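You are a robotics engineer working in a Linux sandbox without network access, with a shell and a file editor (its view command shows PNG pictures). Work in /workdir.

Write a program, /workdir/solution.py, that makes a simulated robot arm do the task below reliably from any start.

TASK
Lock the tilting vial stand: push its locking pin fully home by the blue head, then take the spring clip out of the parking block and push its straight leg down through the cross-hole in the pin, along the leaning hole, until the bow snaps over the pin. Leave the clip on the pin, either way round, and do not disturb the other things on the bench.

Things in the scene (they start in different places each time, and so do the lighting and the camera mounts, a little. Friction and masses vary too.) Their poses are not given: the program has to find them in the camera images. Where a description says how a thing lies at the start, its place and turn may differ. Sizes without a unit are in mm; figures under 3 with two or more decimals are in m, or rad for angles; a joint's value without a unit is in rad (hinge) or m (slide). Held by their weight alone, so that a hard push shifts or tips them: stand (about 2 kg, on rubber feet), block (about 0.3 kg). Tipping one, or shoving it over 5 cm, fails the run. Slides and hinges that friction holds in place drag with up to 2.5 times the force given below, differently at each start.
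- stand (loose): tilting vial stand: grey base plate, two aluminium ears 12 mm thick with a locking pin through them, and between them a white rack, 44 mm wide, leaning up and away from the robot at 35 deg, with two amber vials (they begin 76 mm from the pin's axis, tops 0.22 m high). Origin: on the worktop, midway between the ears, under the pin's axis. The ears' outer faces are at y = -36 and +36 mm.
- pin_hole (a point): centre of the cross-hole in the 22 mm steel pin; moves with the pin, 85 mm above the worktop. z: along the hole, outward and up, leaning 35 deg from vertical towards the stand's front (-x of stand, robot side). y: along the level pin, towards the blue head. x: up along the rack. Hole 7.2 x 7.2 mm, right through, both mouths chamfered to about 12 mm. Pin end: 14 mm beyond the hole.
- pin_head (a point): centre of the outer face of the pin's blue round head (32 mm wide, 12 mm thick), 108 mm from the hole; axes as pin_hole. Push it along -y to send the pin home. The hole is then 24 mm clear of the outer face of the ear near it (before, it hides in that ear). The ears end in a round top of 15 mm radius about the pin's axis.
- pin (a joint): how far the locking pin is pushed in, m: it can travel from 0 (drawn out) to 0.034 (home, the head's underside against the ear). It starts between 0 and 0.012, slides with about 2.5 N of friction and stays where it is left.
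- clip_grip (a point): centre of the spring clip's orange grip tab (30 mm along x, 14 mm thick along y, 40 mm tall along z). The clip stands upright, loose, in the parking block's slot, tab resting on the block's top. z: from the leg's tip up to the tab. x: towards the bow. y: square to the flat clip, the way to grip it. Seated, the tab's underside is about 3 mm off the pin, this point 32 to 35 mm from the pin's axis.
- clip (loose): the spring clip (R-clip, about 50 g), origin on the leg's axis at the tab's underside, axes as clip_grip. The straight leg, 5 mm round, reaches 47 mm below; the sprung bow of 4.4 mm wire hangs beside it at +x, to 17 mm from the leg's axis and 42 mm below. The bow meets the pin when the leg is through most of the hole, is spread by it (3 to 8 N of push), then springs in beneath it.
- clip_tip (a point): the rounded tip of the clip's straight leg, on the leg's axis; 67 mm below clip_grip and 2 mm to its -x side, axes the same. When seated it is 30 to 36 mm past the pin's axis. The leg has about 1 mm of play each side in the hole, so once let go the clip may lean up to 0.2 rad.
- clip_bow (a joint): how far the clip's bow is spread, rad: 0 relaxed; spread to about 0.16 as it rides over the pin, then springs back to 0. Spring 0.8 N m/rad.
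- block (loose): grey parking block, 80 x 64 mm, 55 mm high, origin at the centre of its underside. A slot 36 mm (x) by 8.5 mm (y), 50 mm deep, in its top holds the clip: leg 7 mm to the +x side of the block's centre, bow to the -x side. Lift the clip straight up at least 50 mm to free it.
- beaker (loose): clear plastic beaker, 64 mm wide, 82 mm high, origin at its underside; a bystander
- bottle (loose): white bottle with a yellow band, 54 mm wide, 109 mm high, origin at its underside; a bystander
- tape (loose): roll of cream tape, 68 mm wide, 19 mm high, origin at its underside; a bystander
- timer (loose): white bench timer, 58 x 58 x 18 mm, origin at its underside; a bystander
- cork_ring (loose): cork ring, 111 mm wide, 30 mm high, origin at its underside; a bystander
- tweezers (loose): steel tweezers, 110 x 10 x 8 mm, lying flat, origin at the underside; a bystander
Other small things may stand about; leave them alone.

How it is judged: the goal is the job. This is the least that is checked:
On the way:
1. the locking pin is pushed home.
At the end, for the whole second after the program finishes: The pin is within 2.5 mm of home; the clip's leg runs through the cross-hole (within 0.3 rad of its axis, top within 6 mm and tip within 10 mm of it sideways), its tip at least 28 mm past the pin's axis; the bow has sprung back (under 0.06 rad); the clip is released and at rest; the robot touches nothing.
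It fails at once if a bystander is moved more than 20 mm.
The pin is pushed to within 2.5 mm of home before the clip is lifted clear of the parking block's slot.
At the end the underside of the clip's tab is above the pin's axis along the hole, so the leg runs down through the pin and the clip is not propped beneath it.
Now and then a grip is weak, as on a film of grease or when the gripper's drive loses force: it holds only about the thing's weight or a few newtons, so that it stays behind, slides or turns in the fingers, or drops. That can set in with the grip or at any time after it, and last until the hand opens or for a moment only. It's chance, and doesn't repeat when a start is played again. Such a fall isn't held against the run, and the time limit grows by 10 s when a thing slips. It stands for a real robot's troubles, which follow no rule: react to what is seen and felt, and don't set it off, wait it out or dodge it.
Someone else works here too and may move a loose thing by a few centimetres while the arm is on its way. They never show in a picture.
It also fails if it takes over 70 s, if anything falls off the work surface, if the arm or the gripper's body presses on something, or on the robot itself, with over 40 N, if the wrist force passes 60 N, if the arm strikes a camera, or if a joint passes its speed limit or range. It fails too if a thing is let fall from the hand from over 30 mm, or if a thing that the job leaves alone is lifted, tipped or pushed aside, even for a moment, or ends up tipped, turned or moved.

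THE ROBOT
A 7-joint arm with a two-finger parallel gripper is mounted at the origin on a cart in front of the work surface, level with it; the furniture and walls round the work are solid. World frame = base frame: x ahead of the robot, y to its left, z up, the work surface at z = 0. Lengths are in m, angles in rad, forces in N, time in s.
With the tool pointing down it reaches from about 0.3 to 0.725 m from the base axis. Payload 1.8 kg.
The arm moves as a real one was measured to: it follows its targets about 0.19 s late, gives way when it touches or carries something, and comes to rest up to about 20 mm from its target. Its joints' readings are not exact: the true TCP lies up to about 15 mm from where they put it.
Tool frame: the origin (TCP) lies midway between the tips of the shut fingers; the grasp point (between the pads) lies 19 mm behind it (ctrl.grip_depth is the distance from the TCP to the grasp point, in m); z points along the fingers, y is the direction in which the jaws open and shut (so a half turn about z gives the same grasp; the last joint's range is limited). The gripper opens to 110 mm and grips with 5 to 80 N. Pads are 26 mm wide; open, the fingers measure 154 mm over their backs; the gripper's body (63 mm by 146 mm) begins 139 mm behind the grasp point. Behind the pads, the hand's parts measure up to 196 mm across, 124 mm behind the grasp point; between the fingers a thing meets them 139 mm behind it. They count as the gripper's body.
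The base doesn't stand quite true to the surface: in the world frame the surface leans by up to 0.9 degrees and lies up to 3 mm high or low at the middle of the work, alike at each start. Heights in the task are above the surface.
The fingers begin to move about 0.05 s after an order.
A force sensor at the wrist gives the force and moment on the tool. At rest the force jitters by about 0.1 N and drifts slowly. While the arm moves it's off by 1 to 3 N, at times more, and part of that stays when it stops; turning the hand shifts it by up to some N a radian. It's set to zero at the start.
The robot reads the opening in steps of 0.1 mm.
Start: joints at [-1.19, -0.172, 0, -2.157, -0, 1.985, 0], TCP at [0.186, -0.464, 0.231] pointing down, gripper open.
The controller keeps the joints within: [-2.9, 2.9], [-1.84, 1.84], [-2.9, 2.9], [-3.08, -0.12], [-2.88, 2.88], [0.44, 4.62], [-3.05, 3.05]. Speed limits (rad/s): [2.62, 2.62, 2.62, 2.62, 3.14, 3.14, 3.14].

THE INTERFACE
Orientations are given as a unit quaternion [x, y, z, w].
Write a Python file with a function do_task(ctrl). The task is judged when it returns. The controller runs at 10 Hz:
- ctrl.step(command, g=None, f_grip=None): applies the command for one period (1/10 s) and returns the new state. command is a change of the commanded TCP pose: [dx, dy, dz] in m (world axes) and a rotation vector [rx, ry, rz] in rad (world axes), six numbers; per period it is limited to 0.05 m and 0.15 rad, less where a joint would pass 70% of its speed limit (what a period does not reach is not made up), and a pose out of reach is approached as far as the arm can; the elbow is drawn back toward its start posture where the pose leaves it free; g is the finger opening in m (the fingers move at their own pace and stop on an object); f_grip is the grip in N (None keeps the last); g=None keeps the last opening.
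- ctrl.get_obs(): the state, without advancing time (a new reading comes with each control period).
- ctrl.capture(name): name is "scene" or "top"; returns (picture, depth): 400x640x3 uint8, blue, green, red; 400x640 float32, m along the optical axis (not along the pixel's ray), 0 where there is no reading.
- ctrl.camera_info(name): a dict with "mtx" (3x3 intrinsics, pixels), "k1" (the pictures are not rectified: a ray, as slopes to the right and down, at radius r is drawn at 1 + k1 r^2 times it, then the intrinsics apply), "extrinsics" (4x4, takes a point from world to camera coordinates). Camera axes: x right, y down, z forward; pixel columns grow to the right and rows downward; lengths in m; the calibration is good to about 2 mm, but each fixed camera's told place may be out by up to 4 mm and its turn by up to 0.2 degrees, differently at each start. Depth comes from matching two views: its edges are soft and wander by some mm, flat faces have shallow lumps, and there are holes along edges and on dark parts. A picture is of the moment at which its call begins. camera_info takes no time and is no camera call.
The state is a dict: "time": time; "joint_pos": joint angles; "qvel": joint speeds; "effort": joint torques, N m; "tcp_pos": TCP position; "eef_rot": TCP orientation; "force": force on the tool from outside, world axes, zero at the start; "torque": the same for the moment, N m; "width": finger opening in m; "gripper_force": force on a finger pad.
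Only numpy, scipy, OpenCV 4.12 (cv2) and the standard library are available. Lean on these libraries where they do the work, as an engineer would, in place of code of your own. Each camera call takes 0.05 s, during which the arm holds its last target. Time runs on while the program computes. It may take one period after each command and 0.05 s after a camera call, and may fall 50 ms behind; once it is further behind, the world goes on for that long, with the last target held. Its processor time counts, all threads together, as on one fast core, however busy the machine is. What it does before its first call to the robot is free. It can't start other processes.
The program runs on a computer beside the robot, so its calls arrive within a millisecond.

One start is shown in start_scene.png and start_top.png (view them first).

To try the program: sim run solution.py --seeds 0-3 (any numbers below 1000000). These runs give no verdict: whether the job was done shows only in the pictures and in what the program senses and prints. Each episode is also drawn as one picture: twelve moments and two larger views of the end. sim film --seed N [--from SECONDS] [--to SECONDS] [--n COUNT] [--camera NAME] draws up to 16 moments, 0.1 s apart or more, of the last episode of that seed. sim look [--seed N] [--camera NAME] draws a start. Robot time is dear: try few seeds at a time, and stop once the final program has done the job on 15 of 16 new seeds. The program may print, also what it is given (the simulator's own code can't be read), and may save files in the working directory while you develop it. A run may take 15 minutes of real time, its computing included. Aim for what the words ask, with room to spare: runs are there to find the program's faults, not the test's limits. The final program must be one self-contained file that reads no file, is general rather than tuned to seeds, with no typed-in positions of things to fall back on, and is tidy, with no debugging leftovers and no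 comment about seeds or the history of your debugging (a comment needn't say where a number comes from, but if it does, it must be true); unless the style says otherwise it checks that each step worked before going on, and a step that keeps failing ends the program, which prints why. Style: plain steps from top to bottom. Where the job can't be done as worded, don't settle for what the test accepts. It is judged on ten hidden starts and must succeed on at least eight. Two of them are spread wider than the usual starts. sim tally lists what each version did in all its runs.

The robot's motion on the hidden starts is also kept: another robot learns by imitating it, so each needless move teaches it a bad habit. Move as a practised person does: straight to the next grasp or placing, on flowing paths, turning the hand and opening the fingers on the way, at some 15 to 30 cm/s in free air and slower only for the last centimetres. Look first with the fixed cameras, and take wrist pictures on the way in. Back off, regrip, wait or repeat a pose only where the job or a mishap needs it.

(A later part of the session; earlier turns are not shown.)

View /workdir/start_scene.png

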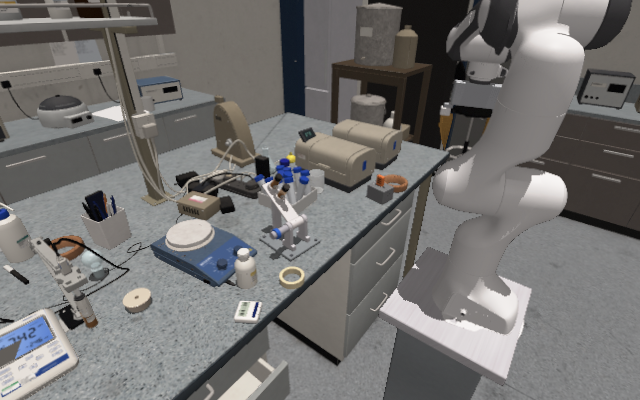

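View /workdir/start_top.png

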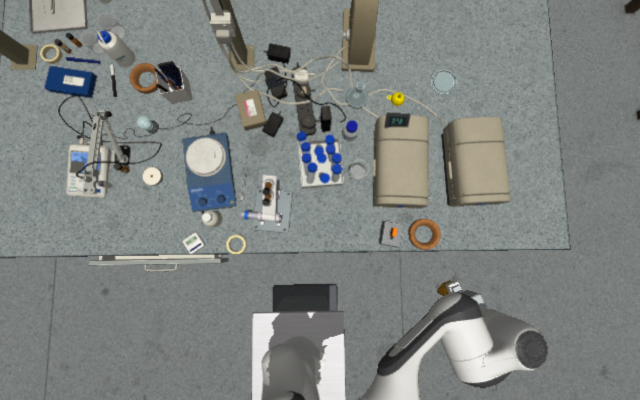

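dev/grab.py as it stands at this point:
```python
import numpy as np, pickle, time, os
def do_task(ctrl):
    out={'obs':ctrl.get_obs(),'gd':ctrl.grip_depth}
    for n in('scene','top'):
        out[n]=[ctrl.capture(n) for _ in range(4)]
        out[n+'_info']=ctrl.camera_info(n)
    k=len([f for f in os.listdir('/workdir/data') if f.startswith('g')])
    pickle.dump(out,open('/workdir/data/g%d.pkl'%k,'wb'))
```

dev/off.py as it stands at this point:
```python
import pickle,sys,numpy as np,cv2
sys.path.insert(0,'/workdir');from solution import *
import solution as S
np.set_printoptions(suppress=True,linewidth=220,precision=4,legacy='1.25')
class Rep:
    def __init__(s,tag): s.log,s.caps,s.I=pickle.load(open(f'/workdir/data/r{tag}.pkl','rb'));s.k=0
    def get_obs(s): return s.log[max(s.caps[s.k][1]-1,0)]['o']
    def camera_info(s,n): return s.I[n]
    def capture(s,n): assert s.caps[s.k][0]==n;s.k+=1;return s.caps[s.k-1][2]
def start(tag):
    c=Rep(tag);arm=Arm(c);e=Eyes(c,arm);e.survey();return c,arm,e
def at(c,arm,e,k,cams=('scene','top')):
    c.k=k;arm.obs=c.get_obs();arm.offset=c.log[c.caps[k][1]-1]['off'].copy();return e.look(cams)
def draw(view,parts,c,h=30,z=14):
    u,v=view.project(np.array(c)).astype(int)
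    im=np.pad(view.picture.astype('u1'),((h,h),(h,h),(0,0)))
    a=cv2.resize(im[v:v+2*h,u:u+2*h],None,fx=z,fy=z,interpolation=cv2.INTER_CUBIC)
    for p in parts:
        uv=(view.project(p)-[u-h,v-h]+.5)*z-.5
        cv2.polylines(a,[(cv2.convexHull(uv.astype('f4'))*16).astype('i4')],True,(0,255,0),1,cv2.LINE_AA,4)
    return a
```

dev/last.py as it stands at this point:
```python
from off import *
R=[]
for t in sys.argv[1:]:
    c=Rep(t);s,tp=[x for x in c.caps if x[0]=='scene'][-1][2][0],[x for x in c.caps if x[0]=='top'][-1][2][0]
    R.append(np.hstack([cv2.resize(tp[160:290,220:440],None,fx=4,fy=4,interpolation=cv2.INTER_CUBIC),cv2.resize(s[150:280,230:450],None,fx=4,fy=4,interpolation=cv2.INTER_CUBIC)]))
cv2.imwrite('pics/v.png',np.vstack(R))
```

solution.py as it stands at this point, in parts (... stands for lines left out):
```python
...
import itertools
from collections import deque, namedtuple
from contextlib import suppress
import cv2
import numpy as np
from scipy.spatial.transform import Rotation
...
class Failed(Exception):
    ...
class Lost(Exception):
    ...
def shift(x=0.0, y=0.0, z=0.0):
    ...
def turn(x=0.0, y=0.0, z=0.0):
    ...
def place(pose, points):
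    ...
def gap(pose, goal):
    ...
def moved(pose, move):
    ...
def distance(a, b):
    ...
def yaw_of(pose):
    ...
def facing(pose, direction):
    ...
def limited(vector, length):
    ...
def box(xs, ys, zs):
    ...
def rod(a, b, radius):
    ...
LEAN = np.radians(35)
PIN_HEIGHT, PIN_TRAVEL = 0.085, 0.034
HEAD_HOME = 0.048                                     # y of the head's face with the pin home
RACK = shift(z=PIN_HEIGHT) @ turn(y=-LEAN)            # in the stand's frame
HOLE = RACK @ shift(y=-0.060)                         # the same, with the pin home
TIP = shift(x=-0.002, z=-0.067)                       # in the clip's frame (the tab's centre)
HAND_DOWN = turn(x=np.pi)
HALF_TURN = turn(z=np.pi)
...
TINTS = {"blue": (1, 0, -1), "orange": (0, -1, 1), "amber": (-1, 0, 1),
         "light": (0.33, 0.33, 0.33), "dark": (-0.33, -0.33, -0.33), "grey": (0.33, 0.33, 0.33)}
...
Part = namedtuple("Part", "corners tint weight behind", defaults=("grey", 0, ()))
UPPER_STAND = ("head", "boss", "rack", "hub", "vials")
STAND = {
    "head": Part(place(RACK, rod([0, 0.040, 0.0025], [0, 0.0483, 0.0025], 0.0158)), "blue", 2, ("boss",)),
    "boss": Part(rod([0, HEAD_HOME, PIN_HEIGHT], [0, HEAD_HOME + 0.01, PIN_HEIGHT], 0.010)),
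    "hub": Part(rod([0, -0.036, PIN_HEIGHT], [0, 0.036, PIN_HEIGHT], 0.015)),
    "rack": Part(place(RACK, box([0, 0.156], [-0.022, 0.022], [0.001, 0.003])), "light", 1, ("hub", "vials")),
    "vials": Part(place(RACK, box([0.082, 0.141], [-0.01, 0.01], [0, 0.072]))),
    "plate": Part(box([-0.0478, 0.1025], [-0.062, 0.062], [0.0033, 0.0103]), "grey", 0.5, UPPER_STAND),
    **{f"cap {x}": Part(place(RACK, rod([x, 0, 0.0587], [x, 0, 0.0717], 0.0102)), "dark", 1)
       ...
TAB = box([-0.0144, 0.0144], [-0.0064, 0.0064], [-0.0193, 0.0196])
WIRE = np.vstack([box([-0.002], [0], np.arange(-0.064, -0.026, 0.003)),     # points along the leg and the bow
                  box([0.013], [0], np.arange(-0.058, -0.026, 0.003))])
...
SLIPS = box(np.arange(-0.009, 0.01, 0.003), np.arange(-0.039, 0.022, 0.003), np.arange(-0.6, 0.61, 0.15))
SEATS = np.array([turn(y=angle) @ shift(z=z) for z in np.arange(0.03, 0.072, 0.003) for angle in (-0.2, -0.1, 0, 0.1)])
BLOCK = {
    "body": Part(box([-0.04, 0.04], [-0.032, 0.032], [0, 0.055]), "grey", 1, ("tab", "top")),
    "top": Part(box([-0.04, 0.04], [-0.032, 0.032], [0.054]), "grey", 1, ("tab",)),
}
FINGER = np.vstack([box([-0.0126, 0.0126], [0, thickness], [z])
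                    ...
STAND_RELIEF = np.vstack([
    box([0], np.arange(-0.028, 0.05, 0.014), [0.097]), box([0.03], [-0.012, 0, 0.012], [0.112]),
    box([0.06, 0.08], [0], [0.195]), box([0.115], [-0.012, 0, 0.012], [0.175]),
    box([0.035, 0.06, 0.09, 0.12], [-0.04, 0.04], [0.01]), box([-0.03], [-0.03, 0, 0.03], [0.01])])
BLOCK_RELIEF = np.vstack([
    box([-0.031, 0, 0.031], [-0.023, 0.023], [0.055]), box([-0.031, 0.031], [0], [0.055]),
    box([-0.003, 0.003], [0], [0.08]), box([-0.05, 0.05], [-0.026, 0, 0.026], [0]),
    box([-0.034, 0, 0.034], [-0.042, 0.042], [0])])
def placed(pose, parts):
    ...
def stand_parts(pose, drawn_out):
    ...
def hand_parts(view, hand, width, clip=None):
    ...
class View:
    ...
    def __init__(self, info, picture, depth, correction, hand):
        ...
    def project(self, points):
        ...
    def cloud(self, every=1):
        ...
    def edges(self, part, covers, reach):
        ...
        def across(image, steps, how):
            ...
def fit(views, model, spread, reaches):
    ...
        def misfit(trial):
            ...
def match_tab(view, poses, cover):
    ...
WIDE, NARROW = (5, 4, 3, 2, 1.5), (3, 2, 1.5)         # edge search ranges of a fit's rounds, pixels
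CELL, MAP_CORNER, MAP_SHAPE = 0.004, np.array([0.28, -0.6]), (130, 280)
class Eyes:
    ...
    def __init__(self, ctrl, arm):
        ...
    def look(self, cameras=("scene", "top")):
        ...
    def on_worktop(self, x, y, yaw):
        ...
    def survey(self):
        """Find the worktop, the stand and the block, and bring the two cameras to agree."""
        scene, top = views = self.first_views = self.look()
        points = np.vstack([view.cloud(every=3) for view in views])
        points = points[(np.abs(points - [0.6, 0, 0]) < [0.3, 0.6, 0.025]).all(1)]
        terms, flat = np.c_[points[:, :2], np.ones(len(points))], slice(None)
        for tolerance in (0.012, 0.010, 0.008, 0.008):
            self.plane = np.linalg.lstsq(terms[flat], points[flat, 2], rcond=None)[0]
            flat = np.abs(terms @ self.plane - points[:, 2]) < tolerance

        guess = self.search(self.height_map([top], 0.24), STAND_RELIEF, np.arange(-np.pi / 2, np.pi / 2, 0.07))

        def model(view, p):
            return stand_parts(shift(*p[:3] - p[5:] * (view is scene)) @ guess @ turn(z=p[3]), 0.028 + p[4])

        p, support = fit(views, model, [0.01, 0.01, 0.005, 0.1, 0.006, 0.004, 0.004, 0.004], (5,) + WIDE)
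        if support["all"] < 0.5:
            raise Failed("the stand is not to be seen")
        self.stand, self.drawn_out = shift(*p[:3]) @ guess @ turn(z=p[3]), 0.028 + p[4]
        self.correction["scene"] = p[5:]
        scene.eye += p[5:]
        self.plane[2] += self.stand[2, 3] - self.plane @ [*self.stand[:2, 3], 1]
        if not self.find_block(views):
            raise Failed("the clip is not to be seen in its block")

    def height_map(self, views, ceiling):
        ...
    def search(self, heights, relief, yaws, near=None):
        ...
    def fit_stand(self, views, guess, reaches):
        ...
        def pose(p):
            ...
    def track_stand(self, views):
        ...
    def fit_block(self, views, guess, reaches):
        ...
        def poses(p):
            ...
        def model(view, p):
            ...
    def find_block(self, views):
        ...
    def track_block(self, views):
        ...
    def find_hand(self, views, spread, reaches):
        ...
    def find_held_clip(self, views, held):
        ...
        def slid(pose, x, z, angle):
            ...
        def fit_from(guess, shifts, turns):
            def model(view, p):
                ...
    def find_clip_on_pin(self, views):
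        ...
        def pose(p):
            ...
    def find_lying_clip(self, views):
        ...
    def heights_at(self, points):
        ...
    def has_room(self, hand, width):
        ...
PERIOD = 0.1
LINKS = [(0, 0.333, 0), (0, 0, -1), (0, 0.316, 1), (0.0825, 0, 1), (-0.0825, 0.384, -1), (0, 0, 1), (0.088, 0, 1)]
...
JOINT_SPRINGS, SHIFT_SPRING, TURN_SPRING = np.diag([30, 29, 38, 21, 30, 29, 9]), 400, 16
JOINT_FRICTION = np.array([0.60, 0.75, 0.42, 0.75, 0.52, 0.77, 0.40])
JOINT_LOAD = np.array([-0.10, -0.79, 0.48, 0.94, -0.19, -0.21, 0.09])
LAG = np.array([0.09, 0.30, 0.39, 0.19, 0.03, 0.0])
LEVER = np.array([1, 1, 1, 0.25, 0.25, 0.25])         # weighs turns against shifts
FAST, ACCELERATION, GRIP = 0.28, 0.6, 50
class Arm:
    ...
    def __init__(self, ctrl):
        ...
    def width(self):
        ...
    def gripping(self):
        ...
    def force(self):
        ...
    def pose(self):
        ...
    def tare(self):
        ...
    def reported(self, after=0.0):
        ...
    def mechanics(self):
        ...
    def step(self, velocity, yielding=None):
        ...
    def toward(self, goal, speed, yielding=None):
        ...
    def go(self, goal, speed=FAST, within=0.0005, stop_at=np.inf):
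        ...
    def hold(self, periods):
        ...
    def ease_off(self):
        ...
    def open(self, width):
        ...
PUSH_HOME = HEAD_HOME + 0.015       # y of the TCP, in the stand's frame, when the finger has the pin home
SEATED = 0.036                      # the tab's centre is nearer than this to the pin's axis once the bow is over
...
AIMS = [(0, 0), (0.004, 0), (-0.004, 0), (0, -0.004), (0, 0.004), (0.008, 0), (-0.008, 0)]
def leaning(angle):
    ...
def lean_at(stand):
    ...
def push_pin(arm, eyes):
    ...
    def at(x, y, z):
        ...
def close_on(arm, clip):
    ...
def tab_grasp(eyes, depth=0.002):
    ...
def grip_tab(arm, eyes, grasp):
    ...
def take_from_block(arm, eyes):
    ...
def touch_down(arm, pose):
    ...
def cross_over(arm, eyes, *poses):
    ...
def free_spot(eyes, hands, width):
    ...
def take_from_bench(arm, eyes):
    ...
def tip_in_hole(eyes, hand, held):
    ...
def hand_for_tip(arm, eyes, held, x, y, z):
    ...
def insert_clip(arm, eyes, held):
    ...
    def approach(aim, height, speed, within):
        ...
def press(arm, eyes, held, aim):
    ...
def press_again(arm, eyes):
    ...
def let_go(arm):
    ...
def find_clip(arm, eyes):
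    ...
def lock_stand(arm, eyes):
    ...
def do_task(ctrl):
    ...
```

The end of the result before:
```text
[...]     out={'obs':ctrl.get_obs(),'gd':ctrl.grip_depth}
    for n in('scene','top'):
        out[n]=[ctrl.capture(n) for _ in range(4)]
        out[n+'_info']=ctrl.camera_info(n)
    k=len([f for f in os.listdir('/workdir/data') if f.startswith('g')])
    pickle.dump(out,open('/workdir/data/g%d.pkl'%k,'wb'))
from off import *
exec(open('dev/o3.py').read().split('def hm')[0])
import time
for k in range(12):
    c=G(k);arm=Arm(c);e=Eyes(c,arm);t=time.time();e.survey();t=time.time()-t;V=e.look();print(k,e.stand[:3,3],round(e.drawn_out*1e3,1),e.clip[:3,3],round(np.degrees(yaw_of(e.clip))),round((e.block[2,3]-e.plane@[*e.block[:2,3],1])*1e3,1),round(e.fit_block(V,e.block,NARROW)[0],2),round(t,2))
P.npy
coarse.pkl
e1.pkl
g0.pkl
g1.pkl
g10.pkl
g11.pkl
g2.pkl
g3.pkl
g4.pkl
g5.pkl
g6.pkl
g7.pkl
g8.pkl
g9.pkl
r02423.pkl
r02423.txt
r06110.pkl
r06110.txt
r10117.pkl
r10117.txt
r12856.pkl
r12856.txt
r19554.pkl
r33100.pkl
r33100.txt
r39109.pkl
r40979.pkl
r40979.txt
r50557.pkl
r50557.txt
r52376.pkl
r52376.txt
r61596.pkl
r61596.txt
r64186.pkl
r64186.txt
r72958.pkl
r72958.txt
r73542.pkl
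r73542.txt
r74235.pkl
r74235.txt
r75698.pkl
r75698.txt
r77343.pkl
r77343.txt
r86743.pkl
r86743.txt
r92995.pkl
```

```bash
cd /workdir && sed -i 's/range(4)/range(3)/' dev/grab.py && sim run dev/grab.py --seeds 103 | tail -2; sim run dev/grab.py --seeds 30-45 | tail -1; sed -n 1,12p dev/o3.py; python3 - <<'E'
import sys;sys.path.insert(0,'dev')
from off import *
exec(open('dev/o3.py').read().split('def hm')[0])
c=G(12);arm=Arm(c);e=Eyes(c,arm)
try: e.survey()
except Failed as r: print(r)
V=e.first_views;h=e.height_map(V,.105)
g=e.search(h,BLOCK_RELIEF,np.arange(0,np.pi,.1));print(g[:3,3],np.degrees(yaw_of(g)))
f=S.fit
def ff(*a): r=f(*a);print(r);return r
S.fit=ff
for y in(0,np.pi/2): e.fit_block(V,g@turn(z=y),WIDE)
im=cv2.applyColorMap(np.uint8(np.clip(h+.01,0,.1)*2550),cv2.COLORMAP_JET);im[h<-.5]=0
cv2.imwrite('pics/v.png',cv2.resize(im,None,fx=5,fy=5,interpolation=0)[::-1,::-1])
E
```

View /workdir/pics/v.png

```text
  peaks (forces smoothed over 0.04 s; joint_speed as a share of its limit): {'wrist_N': 0.08, 'joint_speed': 0.0}
1 run
16 run
from off import *
from c import load
S.print=lambda *a:None
class G:
    def __init__(s,k): s.d=load(k)
    def get_obs(s): return s.d['obs']
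    def camera_info(s,n): return s.d[n+'_info']
    def capture(s,n): return s.d[n][0]
def hm(e):
  def m(v,p):
    T=e.stand@RACK@shift(p[0],e.drawn_out,p[1]);return placed(T,{'head':Part(rod([0,.039+p[2],0],[0,.048+p[3],0],.0156+p[4]),'blue',3,('boss','pin')),'boss':Part(rod([0,.048,0],[0,.058,0],.010)),'pin':Part(rod([0,.0,0],[0,.030,0],.001))})
  return m
the clip is not to be seen in its block
[ 0.476  -0.172  -0.0007] 166.15658857501495
(array([-0.0072,  0.0011,  0.0101,  0.1459, -0.0032]), {'body': 0.9454545454545454, 'top': 0.5298507462686567, 'tab': 0.6031746031746031, 'all': 0.6388888888888888})
(array([-0.0035, -0.0057,  0.0021,  0.0106, -0.0037]), {'body': 0.5740740740740741, 'top': 0.4090909090909091, 'tab': 0.5396825396825397, 'all': 0.4779116465863454})
```

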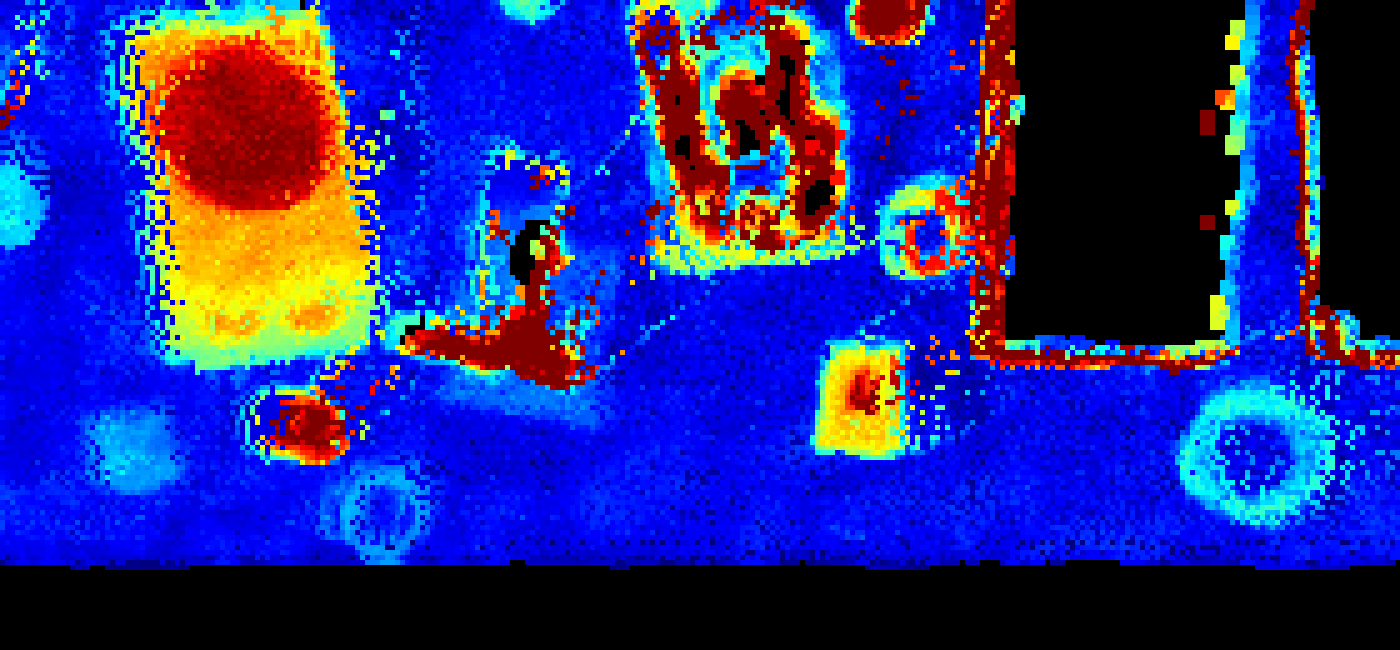

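```bash
cd /workdir && cat > dev/o12.py <<'E'
from off import *
import time
exec(open('dev/o3.py').read().split('def hm')[0])
np.set_printoptions(precision=1)
f=S.fit;L=[]
def ff(*a): r=f(*a);L.append(r);return r
S.fit=ff
R=[]
for k in range(29):
    L.clear();c=G(k);arm=Arm(c);e=Eyes(c,arm);ok=1;t=time.time()
    try: e.survey()
    except Failed as r: ok=0
    t=time.time()-t
    s=max([l for l in L if 'head' in l[1]],key=lambda l:l[1]['all']);b=max([l for l in L if 'tab' in l[1]] or [s],key=lambda l:l[1]['all'])
    print(k,ok,e.stand[:3,3]*1e3,round(np.degrees(yaw_of(e.stand))),'out %.1f'%(e.drawn_out*1e3),s[0]*1e3,'%.2f'%s[1]['all'],'|',b[0]*1e3,'%.2f %.2f'%(b[1]['all'],b[1].get('tab',0)),'%.2f'%t)
    if str(k) in sys.argv[1:]:
        R.append(np.hstack([draw(v,[p.corners for p in stand_parts(e.stand,e.drawn_out).values()],e.stand[:3,3]+[.03,0,.1],50,7) for v in e.first_views]))
if R: cv2.imwrite('pics/v.png',np.vstack(R))
E
python3 dev/o12.py 12
```

View /workdir/pics/v.png

```text
0 1 [563.  109.8  -1.6] 13 out 32.4 [  3.   -2.2   3.4 -99.    4.4  -2.2   2.3  -1.8] 0.81 | [-0.8  5.  -0.9 94.5 -4. ] 0.65 0.95 0.21
1 1 [481.2  86.4   3. ] 9 out 25.0 [  1.2  -1.6  -1.5 -26.6  -3.    6.1   3.7   2.5] 0.83 | [  -1.2   -2.    -1.8 -477.8    5.7] 0.82 1.00 0.19
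2 1 [480.1  55.5   0.6] -12 out 27.6 [  0.1  -4.5  -3.8 -29.9  -0.4   3.3  -1.3   3.4] 0.86 | [  1.3  -1.   -2.3 -93.6  -5. ] 0.92 1.00 0.18
3 1 [528.1 105.9   2.1] 2 out 30.4 [ 4.1 -6.1 -0.9  4.1  2.4 -3.8 -1.6  0. ] 0.85 | [  -0.9   -4.    -0.5 -205.6    5.3] 0.91 1.00 0.18
4 1 [437.5  44.8   2.9] -11 out 29.7 [  1.5   0.8   1.8 -27.2   1.7  -4.    1.6  -1.4] 0.89 | [   4.4   -1.3    1.8 -449.2    4. ] 0.87 0.98 0.18
5 1 [447.    8.3   4. ] -6 out 23.8 [   3.     4.3    0.5 -148.1   -4.2   -4.6   -0.9   -0.7] 0.88 | [-4.   1.8 -0.2  0.2 -4.2] 0.83 1.00 0.17
6 1 [509.4  48.1   5.3] 2 out 29.6 [  1.4   0.1  -2.7 -81.1   1.6  -3.2  -2.    0.6] 0.89 | [-1.   2.2 -1.7  7.7  4. ] 0.83 1.00 0.17
7 1 [608.1 110.8   0.8] -8 out 28.8 [  0.1  -5.2  -2.6 -32.4   0.8   3.    1.1   2.6] 0.87 | [  -9.5   -8.2   -0.4 -115.9   -4.3] 0.90 1.00 0.17
8 1 [435.7  27.8   6.3] 14 out 31.8 [ 3.7 -8.2 -2.5 61.3  3.8 -5.1 -0.4  0.5] 0.86 | [  3.8  -4.9  -1.  -92.9   4.9] 0.89 1.00 0.18
9 1 [566.  101.2   1.8] -8 out 29.8 [  2.  -14.8  -1.4  30.8   1.8   5.4   2.    2.8] 0.87 | [  0.2   0.2  -0.3 101.6  -5.6] 0.92 0.98 0.17
10 1 [455.5  -4.3   2.6] -13 out 26.5 [ 7.5 -4.3  0.8 21.8 -1.5  0.4  1.7 -0.8] 0.84 | [  1.1   2.   -0.1 -76.1  -4.8] 0.86 0.94 0.18
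11 1 [448.7  34.9   2.6] -13 out 25.1 [   0.7    2.9    1.4 -129.7   -2.9   -3.5   -0.9   -0.1] 0.79 | [  3.4  -0.1  -0.  120.3  -4.3] 0.86 1.00 0.18
12 0 [513.  104.5  -1.5] -12 out 24.7 [ -3.   -7.5  -0.6 -30.1  -3.3  -3.   -2.2  -0.8] 0.64 | [ -7.2   1.1  10.1 145.9  -3.2] 0.64 0.60 0.18
13 1 [523.   75.7   2.8] 3 out 31.6 [ 3.  -8.3 -2.7  4.9  3.6 -5.2 -3.7 -0.1] 0.85 | [  0.8  -0.1  -0.2 -82.    5.3] 0.77 0.94 0.17
14 1 [507.7 115.3   3.1] -5 out 21.9 [ 3.7 -8.7  0.5 14.  -6.1  2.   7.   0. ] 0.86 | [   0.5    3.    -1.3 -107.5    4.9] 0.86 1.00 0.16
15 1 [573.4 104.8   4.1] -6 out 28.7 [ 1.4 -7.2  1.  -8.4  0.7  2.6  2.7  1. ] 0.88 | [-0.5 -3.6  1.4 97.8 -6. ] 0.91 1.00 0.17
16 1 [491.2  58.6   6.1] -7 out 24.9 [ 3.2 -9.4 -1.4 41.  -3.1  3.7  4.   2.7] 0.92 | [ 0.3 -1.2 -1.3 73.8  5.2] 0.87 1.00 0.16
17 1 [510.   69.5   5.5] 13 out 24.3 [  6.  -10.5   0.   46.5  -3.7  -0.1   4.3  -0.9] 0.83 | [  1.8   0.2  -0.2 142.6   5.2] 0.88 0.86 0.17
18 1 [563.3 100.4   1.7] 7 out 30.5 [-0.7 -7.6 -1.1 20.6  2.5  0.9  2.2  1.2] 0.88 | [  2.3  -2.   -0.  -49.    6.2] 0.91 1.00 0.17
19 1 [440.9  34.7   4.5] 4 out 27.1 [ 4.9 -9.3 -1.9 34.5 -0.9 -6.1 -3.9  0.8] 0.87 | [  1.7  -0.1  -0.4 133.8   4.8] 0.85 1.00 0.16
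20 1 [443.3  35.    2.9] -3 out 22.9 [ 3.3 -9.  -1.5 49.2 -5.1 -3.4 -1.1  0.4] 0.91 | [   2.5   -0.7   -1.7 -183.     4.6] 0.85 1.00 0.17
21 1 [432.2  84.5   3.5] -6 out 30.7 [   4.2    4.5    2.2 -152.     2.7    2.5    7.4   -0.9] 0.86 | [   3.8   -1.4   -0.  -362.1    5.3] 0.82 1.00 0.17
22 1 [530.2 114.2   2. ] 9 out 33.4 [ -1.8  -5.8   2.7 -14.4   5.4  -3.3   2.4  -1.9] 0.86 | [-0.   3.9 -1.  28.3 -6.2] 0.87 1.00 0.17
23 1 [506.5  68.6  -0.3] -13 out 30.2 [ -5.5 -15.4  -1.1  89.2   2.2  -7.8  -6.6  -1.5] 0.88 | [ -0.4   2.6  -0.7 351.1  -4.7] 0.91 1.00 0.17
24 1 [438.2 -23.6   5.5] 9 out 29.6 [  6.2   0.4   1.3 -14.3   1.6  -1.3   3.   -1.3] 0.86 | [  6.4  -0.8  -0.3 138.4  -4.8] 0.89 0.98 0.17
25 1 [450.3  41.5   4.1] 2 out 30.9 [ 6.3 -6.5 -3.5 -4.8  2.9 -2.1  0.3  1.7] 0.88 | [  0.   -4.8  -2.5 312.6  -5.1] 0.88 1.00 0.17
26 1 [514.7  40.4   3.6] 6 out 33.1 [ 2.7 -7.6  0.  60.   5.1 -1.9  0.   0.1] 0.88 | [  4.9  -2.2  -0.3 -52.5   5.2] 0.95 0.98 0.17
27 1 [472.6  20.9   3.2] 13 out 21.7 [  4.6   4.9   0.8 -84.9  -6.3  -0.5   1.   -0.3] 0.85 | [ -0.8   1.9   0.3 -19.2   5. ] 0.83 0.97 0.17
28 1 [460.8  12.2   1.3] 9 out 28.5 [ 0.8 -7.8 -1.9 48.6  0.5  0.4 -3.2  1.5] 0.77 | [  2.6  -1.7  -0.4 330.1  -5.1] 0.89 1.00 0.17
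```

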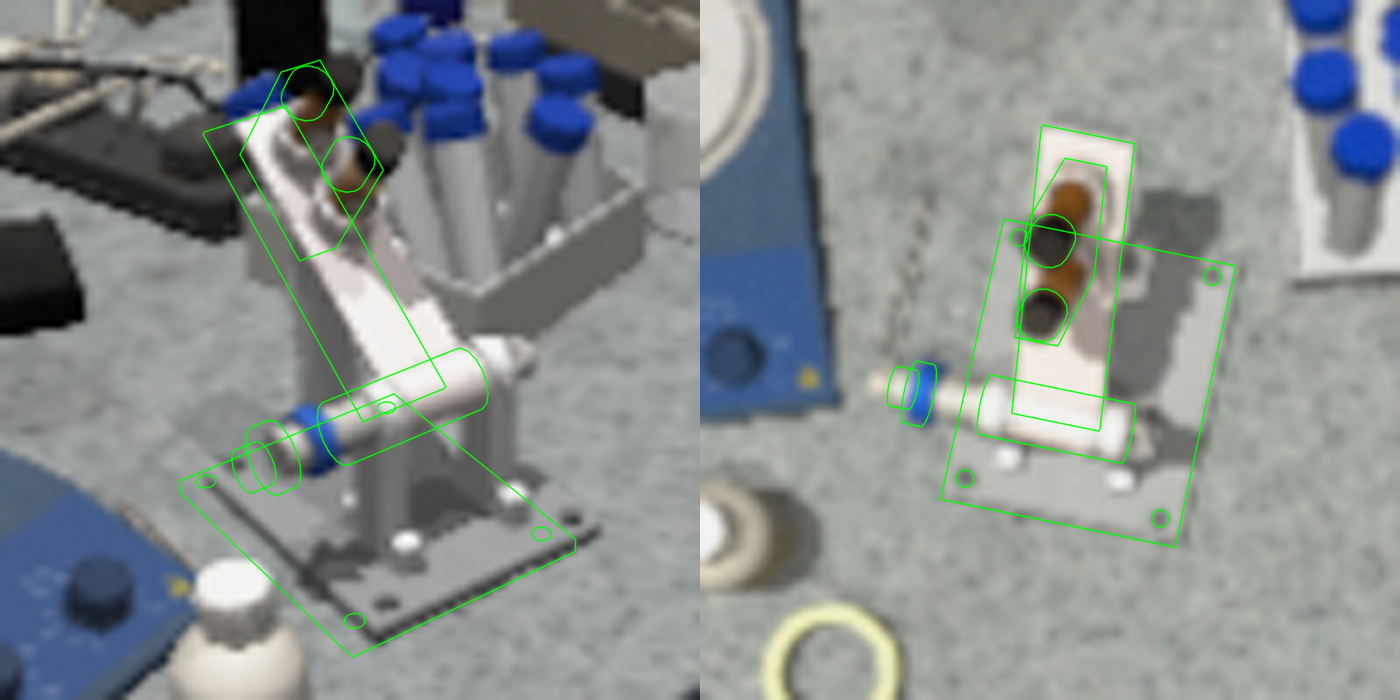

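```bash
cd /workdir && python3 - <<'E'
s=open('solution.py').read()
a=s.index("        guess = self.search(self.height_map([top], 0.24)");b=s.index("        self.plane[2] += ")
s=s[:a]+'''        # Place the stand from above, find it again in the scene camera's picture, and refine the two together.
        self.stand = self.search(self.height_map([top], 0.24), STAND_RELIEF, np.arange(-np.pi / 2, np.pi / 2, 0.07))
        self.drawn_out = 0.028
        _, self.stand, self.drawn_out = self.fit_stand([top], self.stand, WIDE)

        def scene_from(start):
            p, support = fit([scene], lambda view, p: stand_parts(shift(*-start - p) @ self.stand, self.drawn_out),
                             [0.006] * 3, WIDE)
            return support["all"], start + p

        starts = 0.011 * np.array([(0, 0), (1, 0), (-1, 0), (0, 1), (0, -1)]) @ scene.axes[:2]
        rough = max(map(scene_from, starts), key=lambda f: f[0])[1]

        def model(view, p):
            pose = shift(*p[:3] - (rough + p[5:]) * (view is scene)) @ self.stand @ turn(z=p[3])
            return stand_parts(pose, self.drawn_out + p[4])

        p, support = fit(views, model, [0.01, 0.01, 0.005, 0.1, 0.006, 0.004, 0.004, 0.004], NARROW)
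        if support["all"] < 0.5:
            raise Failed("the stand is not to be seen")
        self.stand, self.drawn_out = shift(*p[:3]) @ self.stand @ turn(z=p[3]), self.drawn_out + p[4]
        self.correction["scene"] = rough + p[5:]
        scene.eye += self.correction["scene"]
'''+s[b:]
open('solution.py','w').write(s)
E
sed -i "s/s=max(\[l for l in L if 'head' in l\[1\]\],key=lambda l:l\[1\]\['all'\])/s=[l for l in L if 'head' in l[1]][-1]/; s/s\[0\]\*1e3,/e.correction['scene']*1e3,np.array([l[1]['all']*10 for l in L[:6]]),/" dev/o12.py; python3 dev/o12.py 12 28
```

View /workdir/pics/v.png

```text
0 1 [563.4 110.4  -4.8] 13 out 32.9 [-3.1  4.1 -3.9] [8.7 7.6 7.6 7.7 7.7 7.6] 0.82 | [ 0.4  4.2 -1.7 93.  -5.5] 0.65 0.86 0.27
1 1 [481.1  86.3   4.6] 9 out 24.8 [6.  3.6 4.3] [8.  8.7 3.5 8.7 8.7 8.7] 0.85 | [  -1.4   -1.7   -1.5 -484.2    5.8] 0.84 1.00 0.26
2 1 [479.7  55.1   4.8] -12 out 27.5 [ 3.6 -2.3  7.1] [7.9 9.  8.9 9.  5.3 9. ] 0.84 | [  1.   -0.8  -2.  -92.7  -4.8] 0.91 1.00 0.24
3 1 [528.  105.8   2.6] 2 out 30.5 [-4.4 -1.3  1.1] [8.5 8.6 8.6 8.6 8.6 8.6] 0.86 | [  -1.2   -4.    -0.3 -204.4    5.1] 0.90 1.00 0.25
4 1 [437.5  45.    0.8] -11 out 29.9 [-5.2  3.2 -2.1] [8.5 9.5 9.5 9.5 9.4 5.7] 0.89 | [  0.1   2.3   1.9 -71.    4.2] 0.86 0.98 0.25
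5 1 [447.    8.4   3.2] -6 out 23.7 [-5.6  0.4 -0.4] [8.8 8.9 9.  8.9 9.  8.9] 0.89 | [ 3.8 -2.3 -0.2 -1.5 -4.5] 0.81 1.00 0.24
6 1 [509.1  47.9   7. ] 2 out 29.6 [-3.9 -1.9  2.6] [8.7 9.1 9.1 9.2 9.1 9.1] 0.89 | [-1.3  2.3 -1.5 13.1  3.8] 0.83 1.00 0.23
7 1 [607.7 110.6   3.2] -8 out 28.9 [3.4 0.4 4.6] [8.5 9.  8.9 9.2 9.  8.9] 0.88 | [  -1.8   -4.2   -0.4 -372.4    4.5] 0.90 1.00 0.24
8 1 [435.5  27.6   7.7] 14 out 31.9 [-6.4  0.8  3. ] [8.8 8.6 8.6 8.6 8.7 8.6] 0.87 | [  3.4  -4.9  -0.7 -92.1   4.8] 0.88 1.00 0.23
9 1 [565.8 100.9   3.8] -8 out 30.2 [5.6 1.6 4.7] [8.9 8.3 8.4 8.3 8.3 8.4] 0.87 | [  0.1   0.5  -0.1 101.5  -5.6] 0.91 0.98 0.24
10 1 [455.7  -4.3   1.4] -13 out 26.5 [ 0.2  2.2 -1.6] [8.1 8.5 8.6 8.6 8.5 8.5] 0.83 | [  1.2   1.8  -0.1 -76.5  -4.8] 0.85 0.94 0.23
11 1 [448.6  35.    1.8] -13 out 25.1 [-4.4  0.1 -0.2] [7.4 8.3 8.3 8.4 8.3 8.4] 0.79 | [ -0.6  -0.1   0.  213.7  -4.1] 0.85 1.00 0.23
12 1 [512.9 104.4  -1.3] -11 out 23.0 [ 1.6 13.1 -3.1] [8.4 8.9 4.3 8.9 8.9 4.1] 0.87 | [ -0.2   0.4  -0.2 -25.6  -4.3] 0.87 1.00 0.23
13 1 [522.5  75.4   4.7] 3 out 31.6 [-6.5 -3.3  2.7] [8.5 8.6 8.7 8.6 4.  8.7] 0.87 | [  -0.     3.9    0.1 -178.     5.3] 0.77 0.92 0.24
14 1 [507.9 115.5   1.9] -5 out 21.9 [0.4 9.1 0.8] [8.3 8.8 3.3 8.8 8.7 3.9] 0.87 | [ 4.5  2.9 -1.1 84.4  5. ] 0.86 1.00 0.24
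15 1 [573.5 104.9   3.7] -6 out 28.9 [2.3 3.3 1.2] [8.5 8.9 8.8 8.9 8.7 8.9] 0.88 | [-0.4  0.4  1.5  2.3 -6.1] 0.90 0.97 0.24
16 1 [491.1  58.4   7.9] -7 out 24.9 [2.5 5.2 5.7] [9.  9.3 9.3 9.3 9.3 9.3] 0.93 | [   3.9   -5.2   -1.  -313.8    5.2] 0.86 1.00 0.23
17 1 [510.2  69.7   4.3] 13 out 24.3 [-1.8  6.6 -0. ] [8.1 8.5 8.5 8.5 8.5 8.5] 0.83 | [-2.6  3.9  0.2 45.5  5.3] 0.88 0.86 0.24
18 1 [563.2 100.3   2.6] 7 out 30.8 [-0.1  3.   2.9] [8.3 9.5 9.3 9.3 9.2 9.3] 0.88 | [   2.    -2.     0.2 -437.1    6. ] 0.93 0.98 0.23
19 1 [440.7  34.4   6.2] 4 out 27.1 [-6.8 -3.7  3. ] [8.8 8.7 8.7 5.4 8.7 8.7] 0.87 | [  5.4  -4.4  -0.3 -60.7   4.8] 0.85 1.00 0.24
20 1 [443.2  34.8   3.8] -3 out 22.8 [-4.  -0.7  1.8] [8.8 9.4 9.4 9.4 9.4 9.3] 0.90 | [   2.2   -0.7   -1.4 -183.6    4.8] 0.84 1.00 0.24
21 1 [432.5  84.9   0.6] -7 out 30.9 [ 1.5  9.5 -2.3] [7.9 9.3 3.8 9.3 9.4 4.1] 0.86 | [   4.3   -5.7   -0.2 -363.5    5. ] 0.84 1.00 0.25
22 1 [530.5 114.5  -0.5] 9 out 33.6 [-4.3  4.  -3.1] [8.2 9.1 9.1 9.1 9.1 3.4] 0.86 | [   0.     3.4   -1.1 -360.4   -6.3] 0.85 0.98 0.24
23 1 [506.1  68.4   0.9] -13 out 30.2 [-8.  -7.3 -0.7] [8.6 8.9 8.9 3.8 8.9 5.8] 0.88 | [ -0.6   2.6  -0.7 351.7  -4.7] 0.89 1.00 0.25
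24 1 [438.3 -23.4   3.6] 9 out 29.2 [-2.6  5.1 -1.6] [8.3 9.  8.9 8.9 8.9 9. ] 0.86 | [   6.4   -4.9   -0.1 -121.7   -4.9] 0.89 1.00 0.24
25 1 [450.1  41.2   6.5] 2 out 31.0 [-3.4  1.4  5.3] [8.4 9.  9.1 9.  9.1 9.1] 0.88 | [  -0.6   -4.7   -2.  -111.8    5.4] 0.89 1.00 0.24
26 1 [514.7  40.2   3.6] 6 out 33.3 [-2.9  0.9  1. ] [8.3 9.3 9.2 9.2 9.3 9.3] 0.88 | [  4.7  -2.3  -0.3 -50.8   5.2] 0.96 0.98 0.23
27 1 [472.7  21.    2.3] 13 out 21.5 [-1.   1.8 -0.6] [8.2 8.6 8.6 8.6 8.6 8.6] 0.85 | [ -0.7   1.8   0.3 -19.    5. ] 0.83 0.98 0.24
28 1 [460.6  11.9   3.9] 9 out 28.4 [ 1.2 -4.7  3. ] [7.7 7.9 8.  7.9 7.9 7.9] 0.78 | [   2.5   -5.5   -0.1 -266.9    5.1] 0.88 1.00 0.23
```

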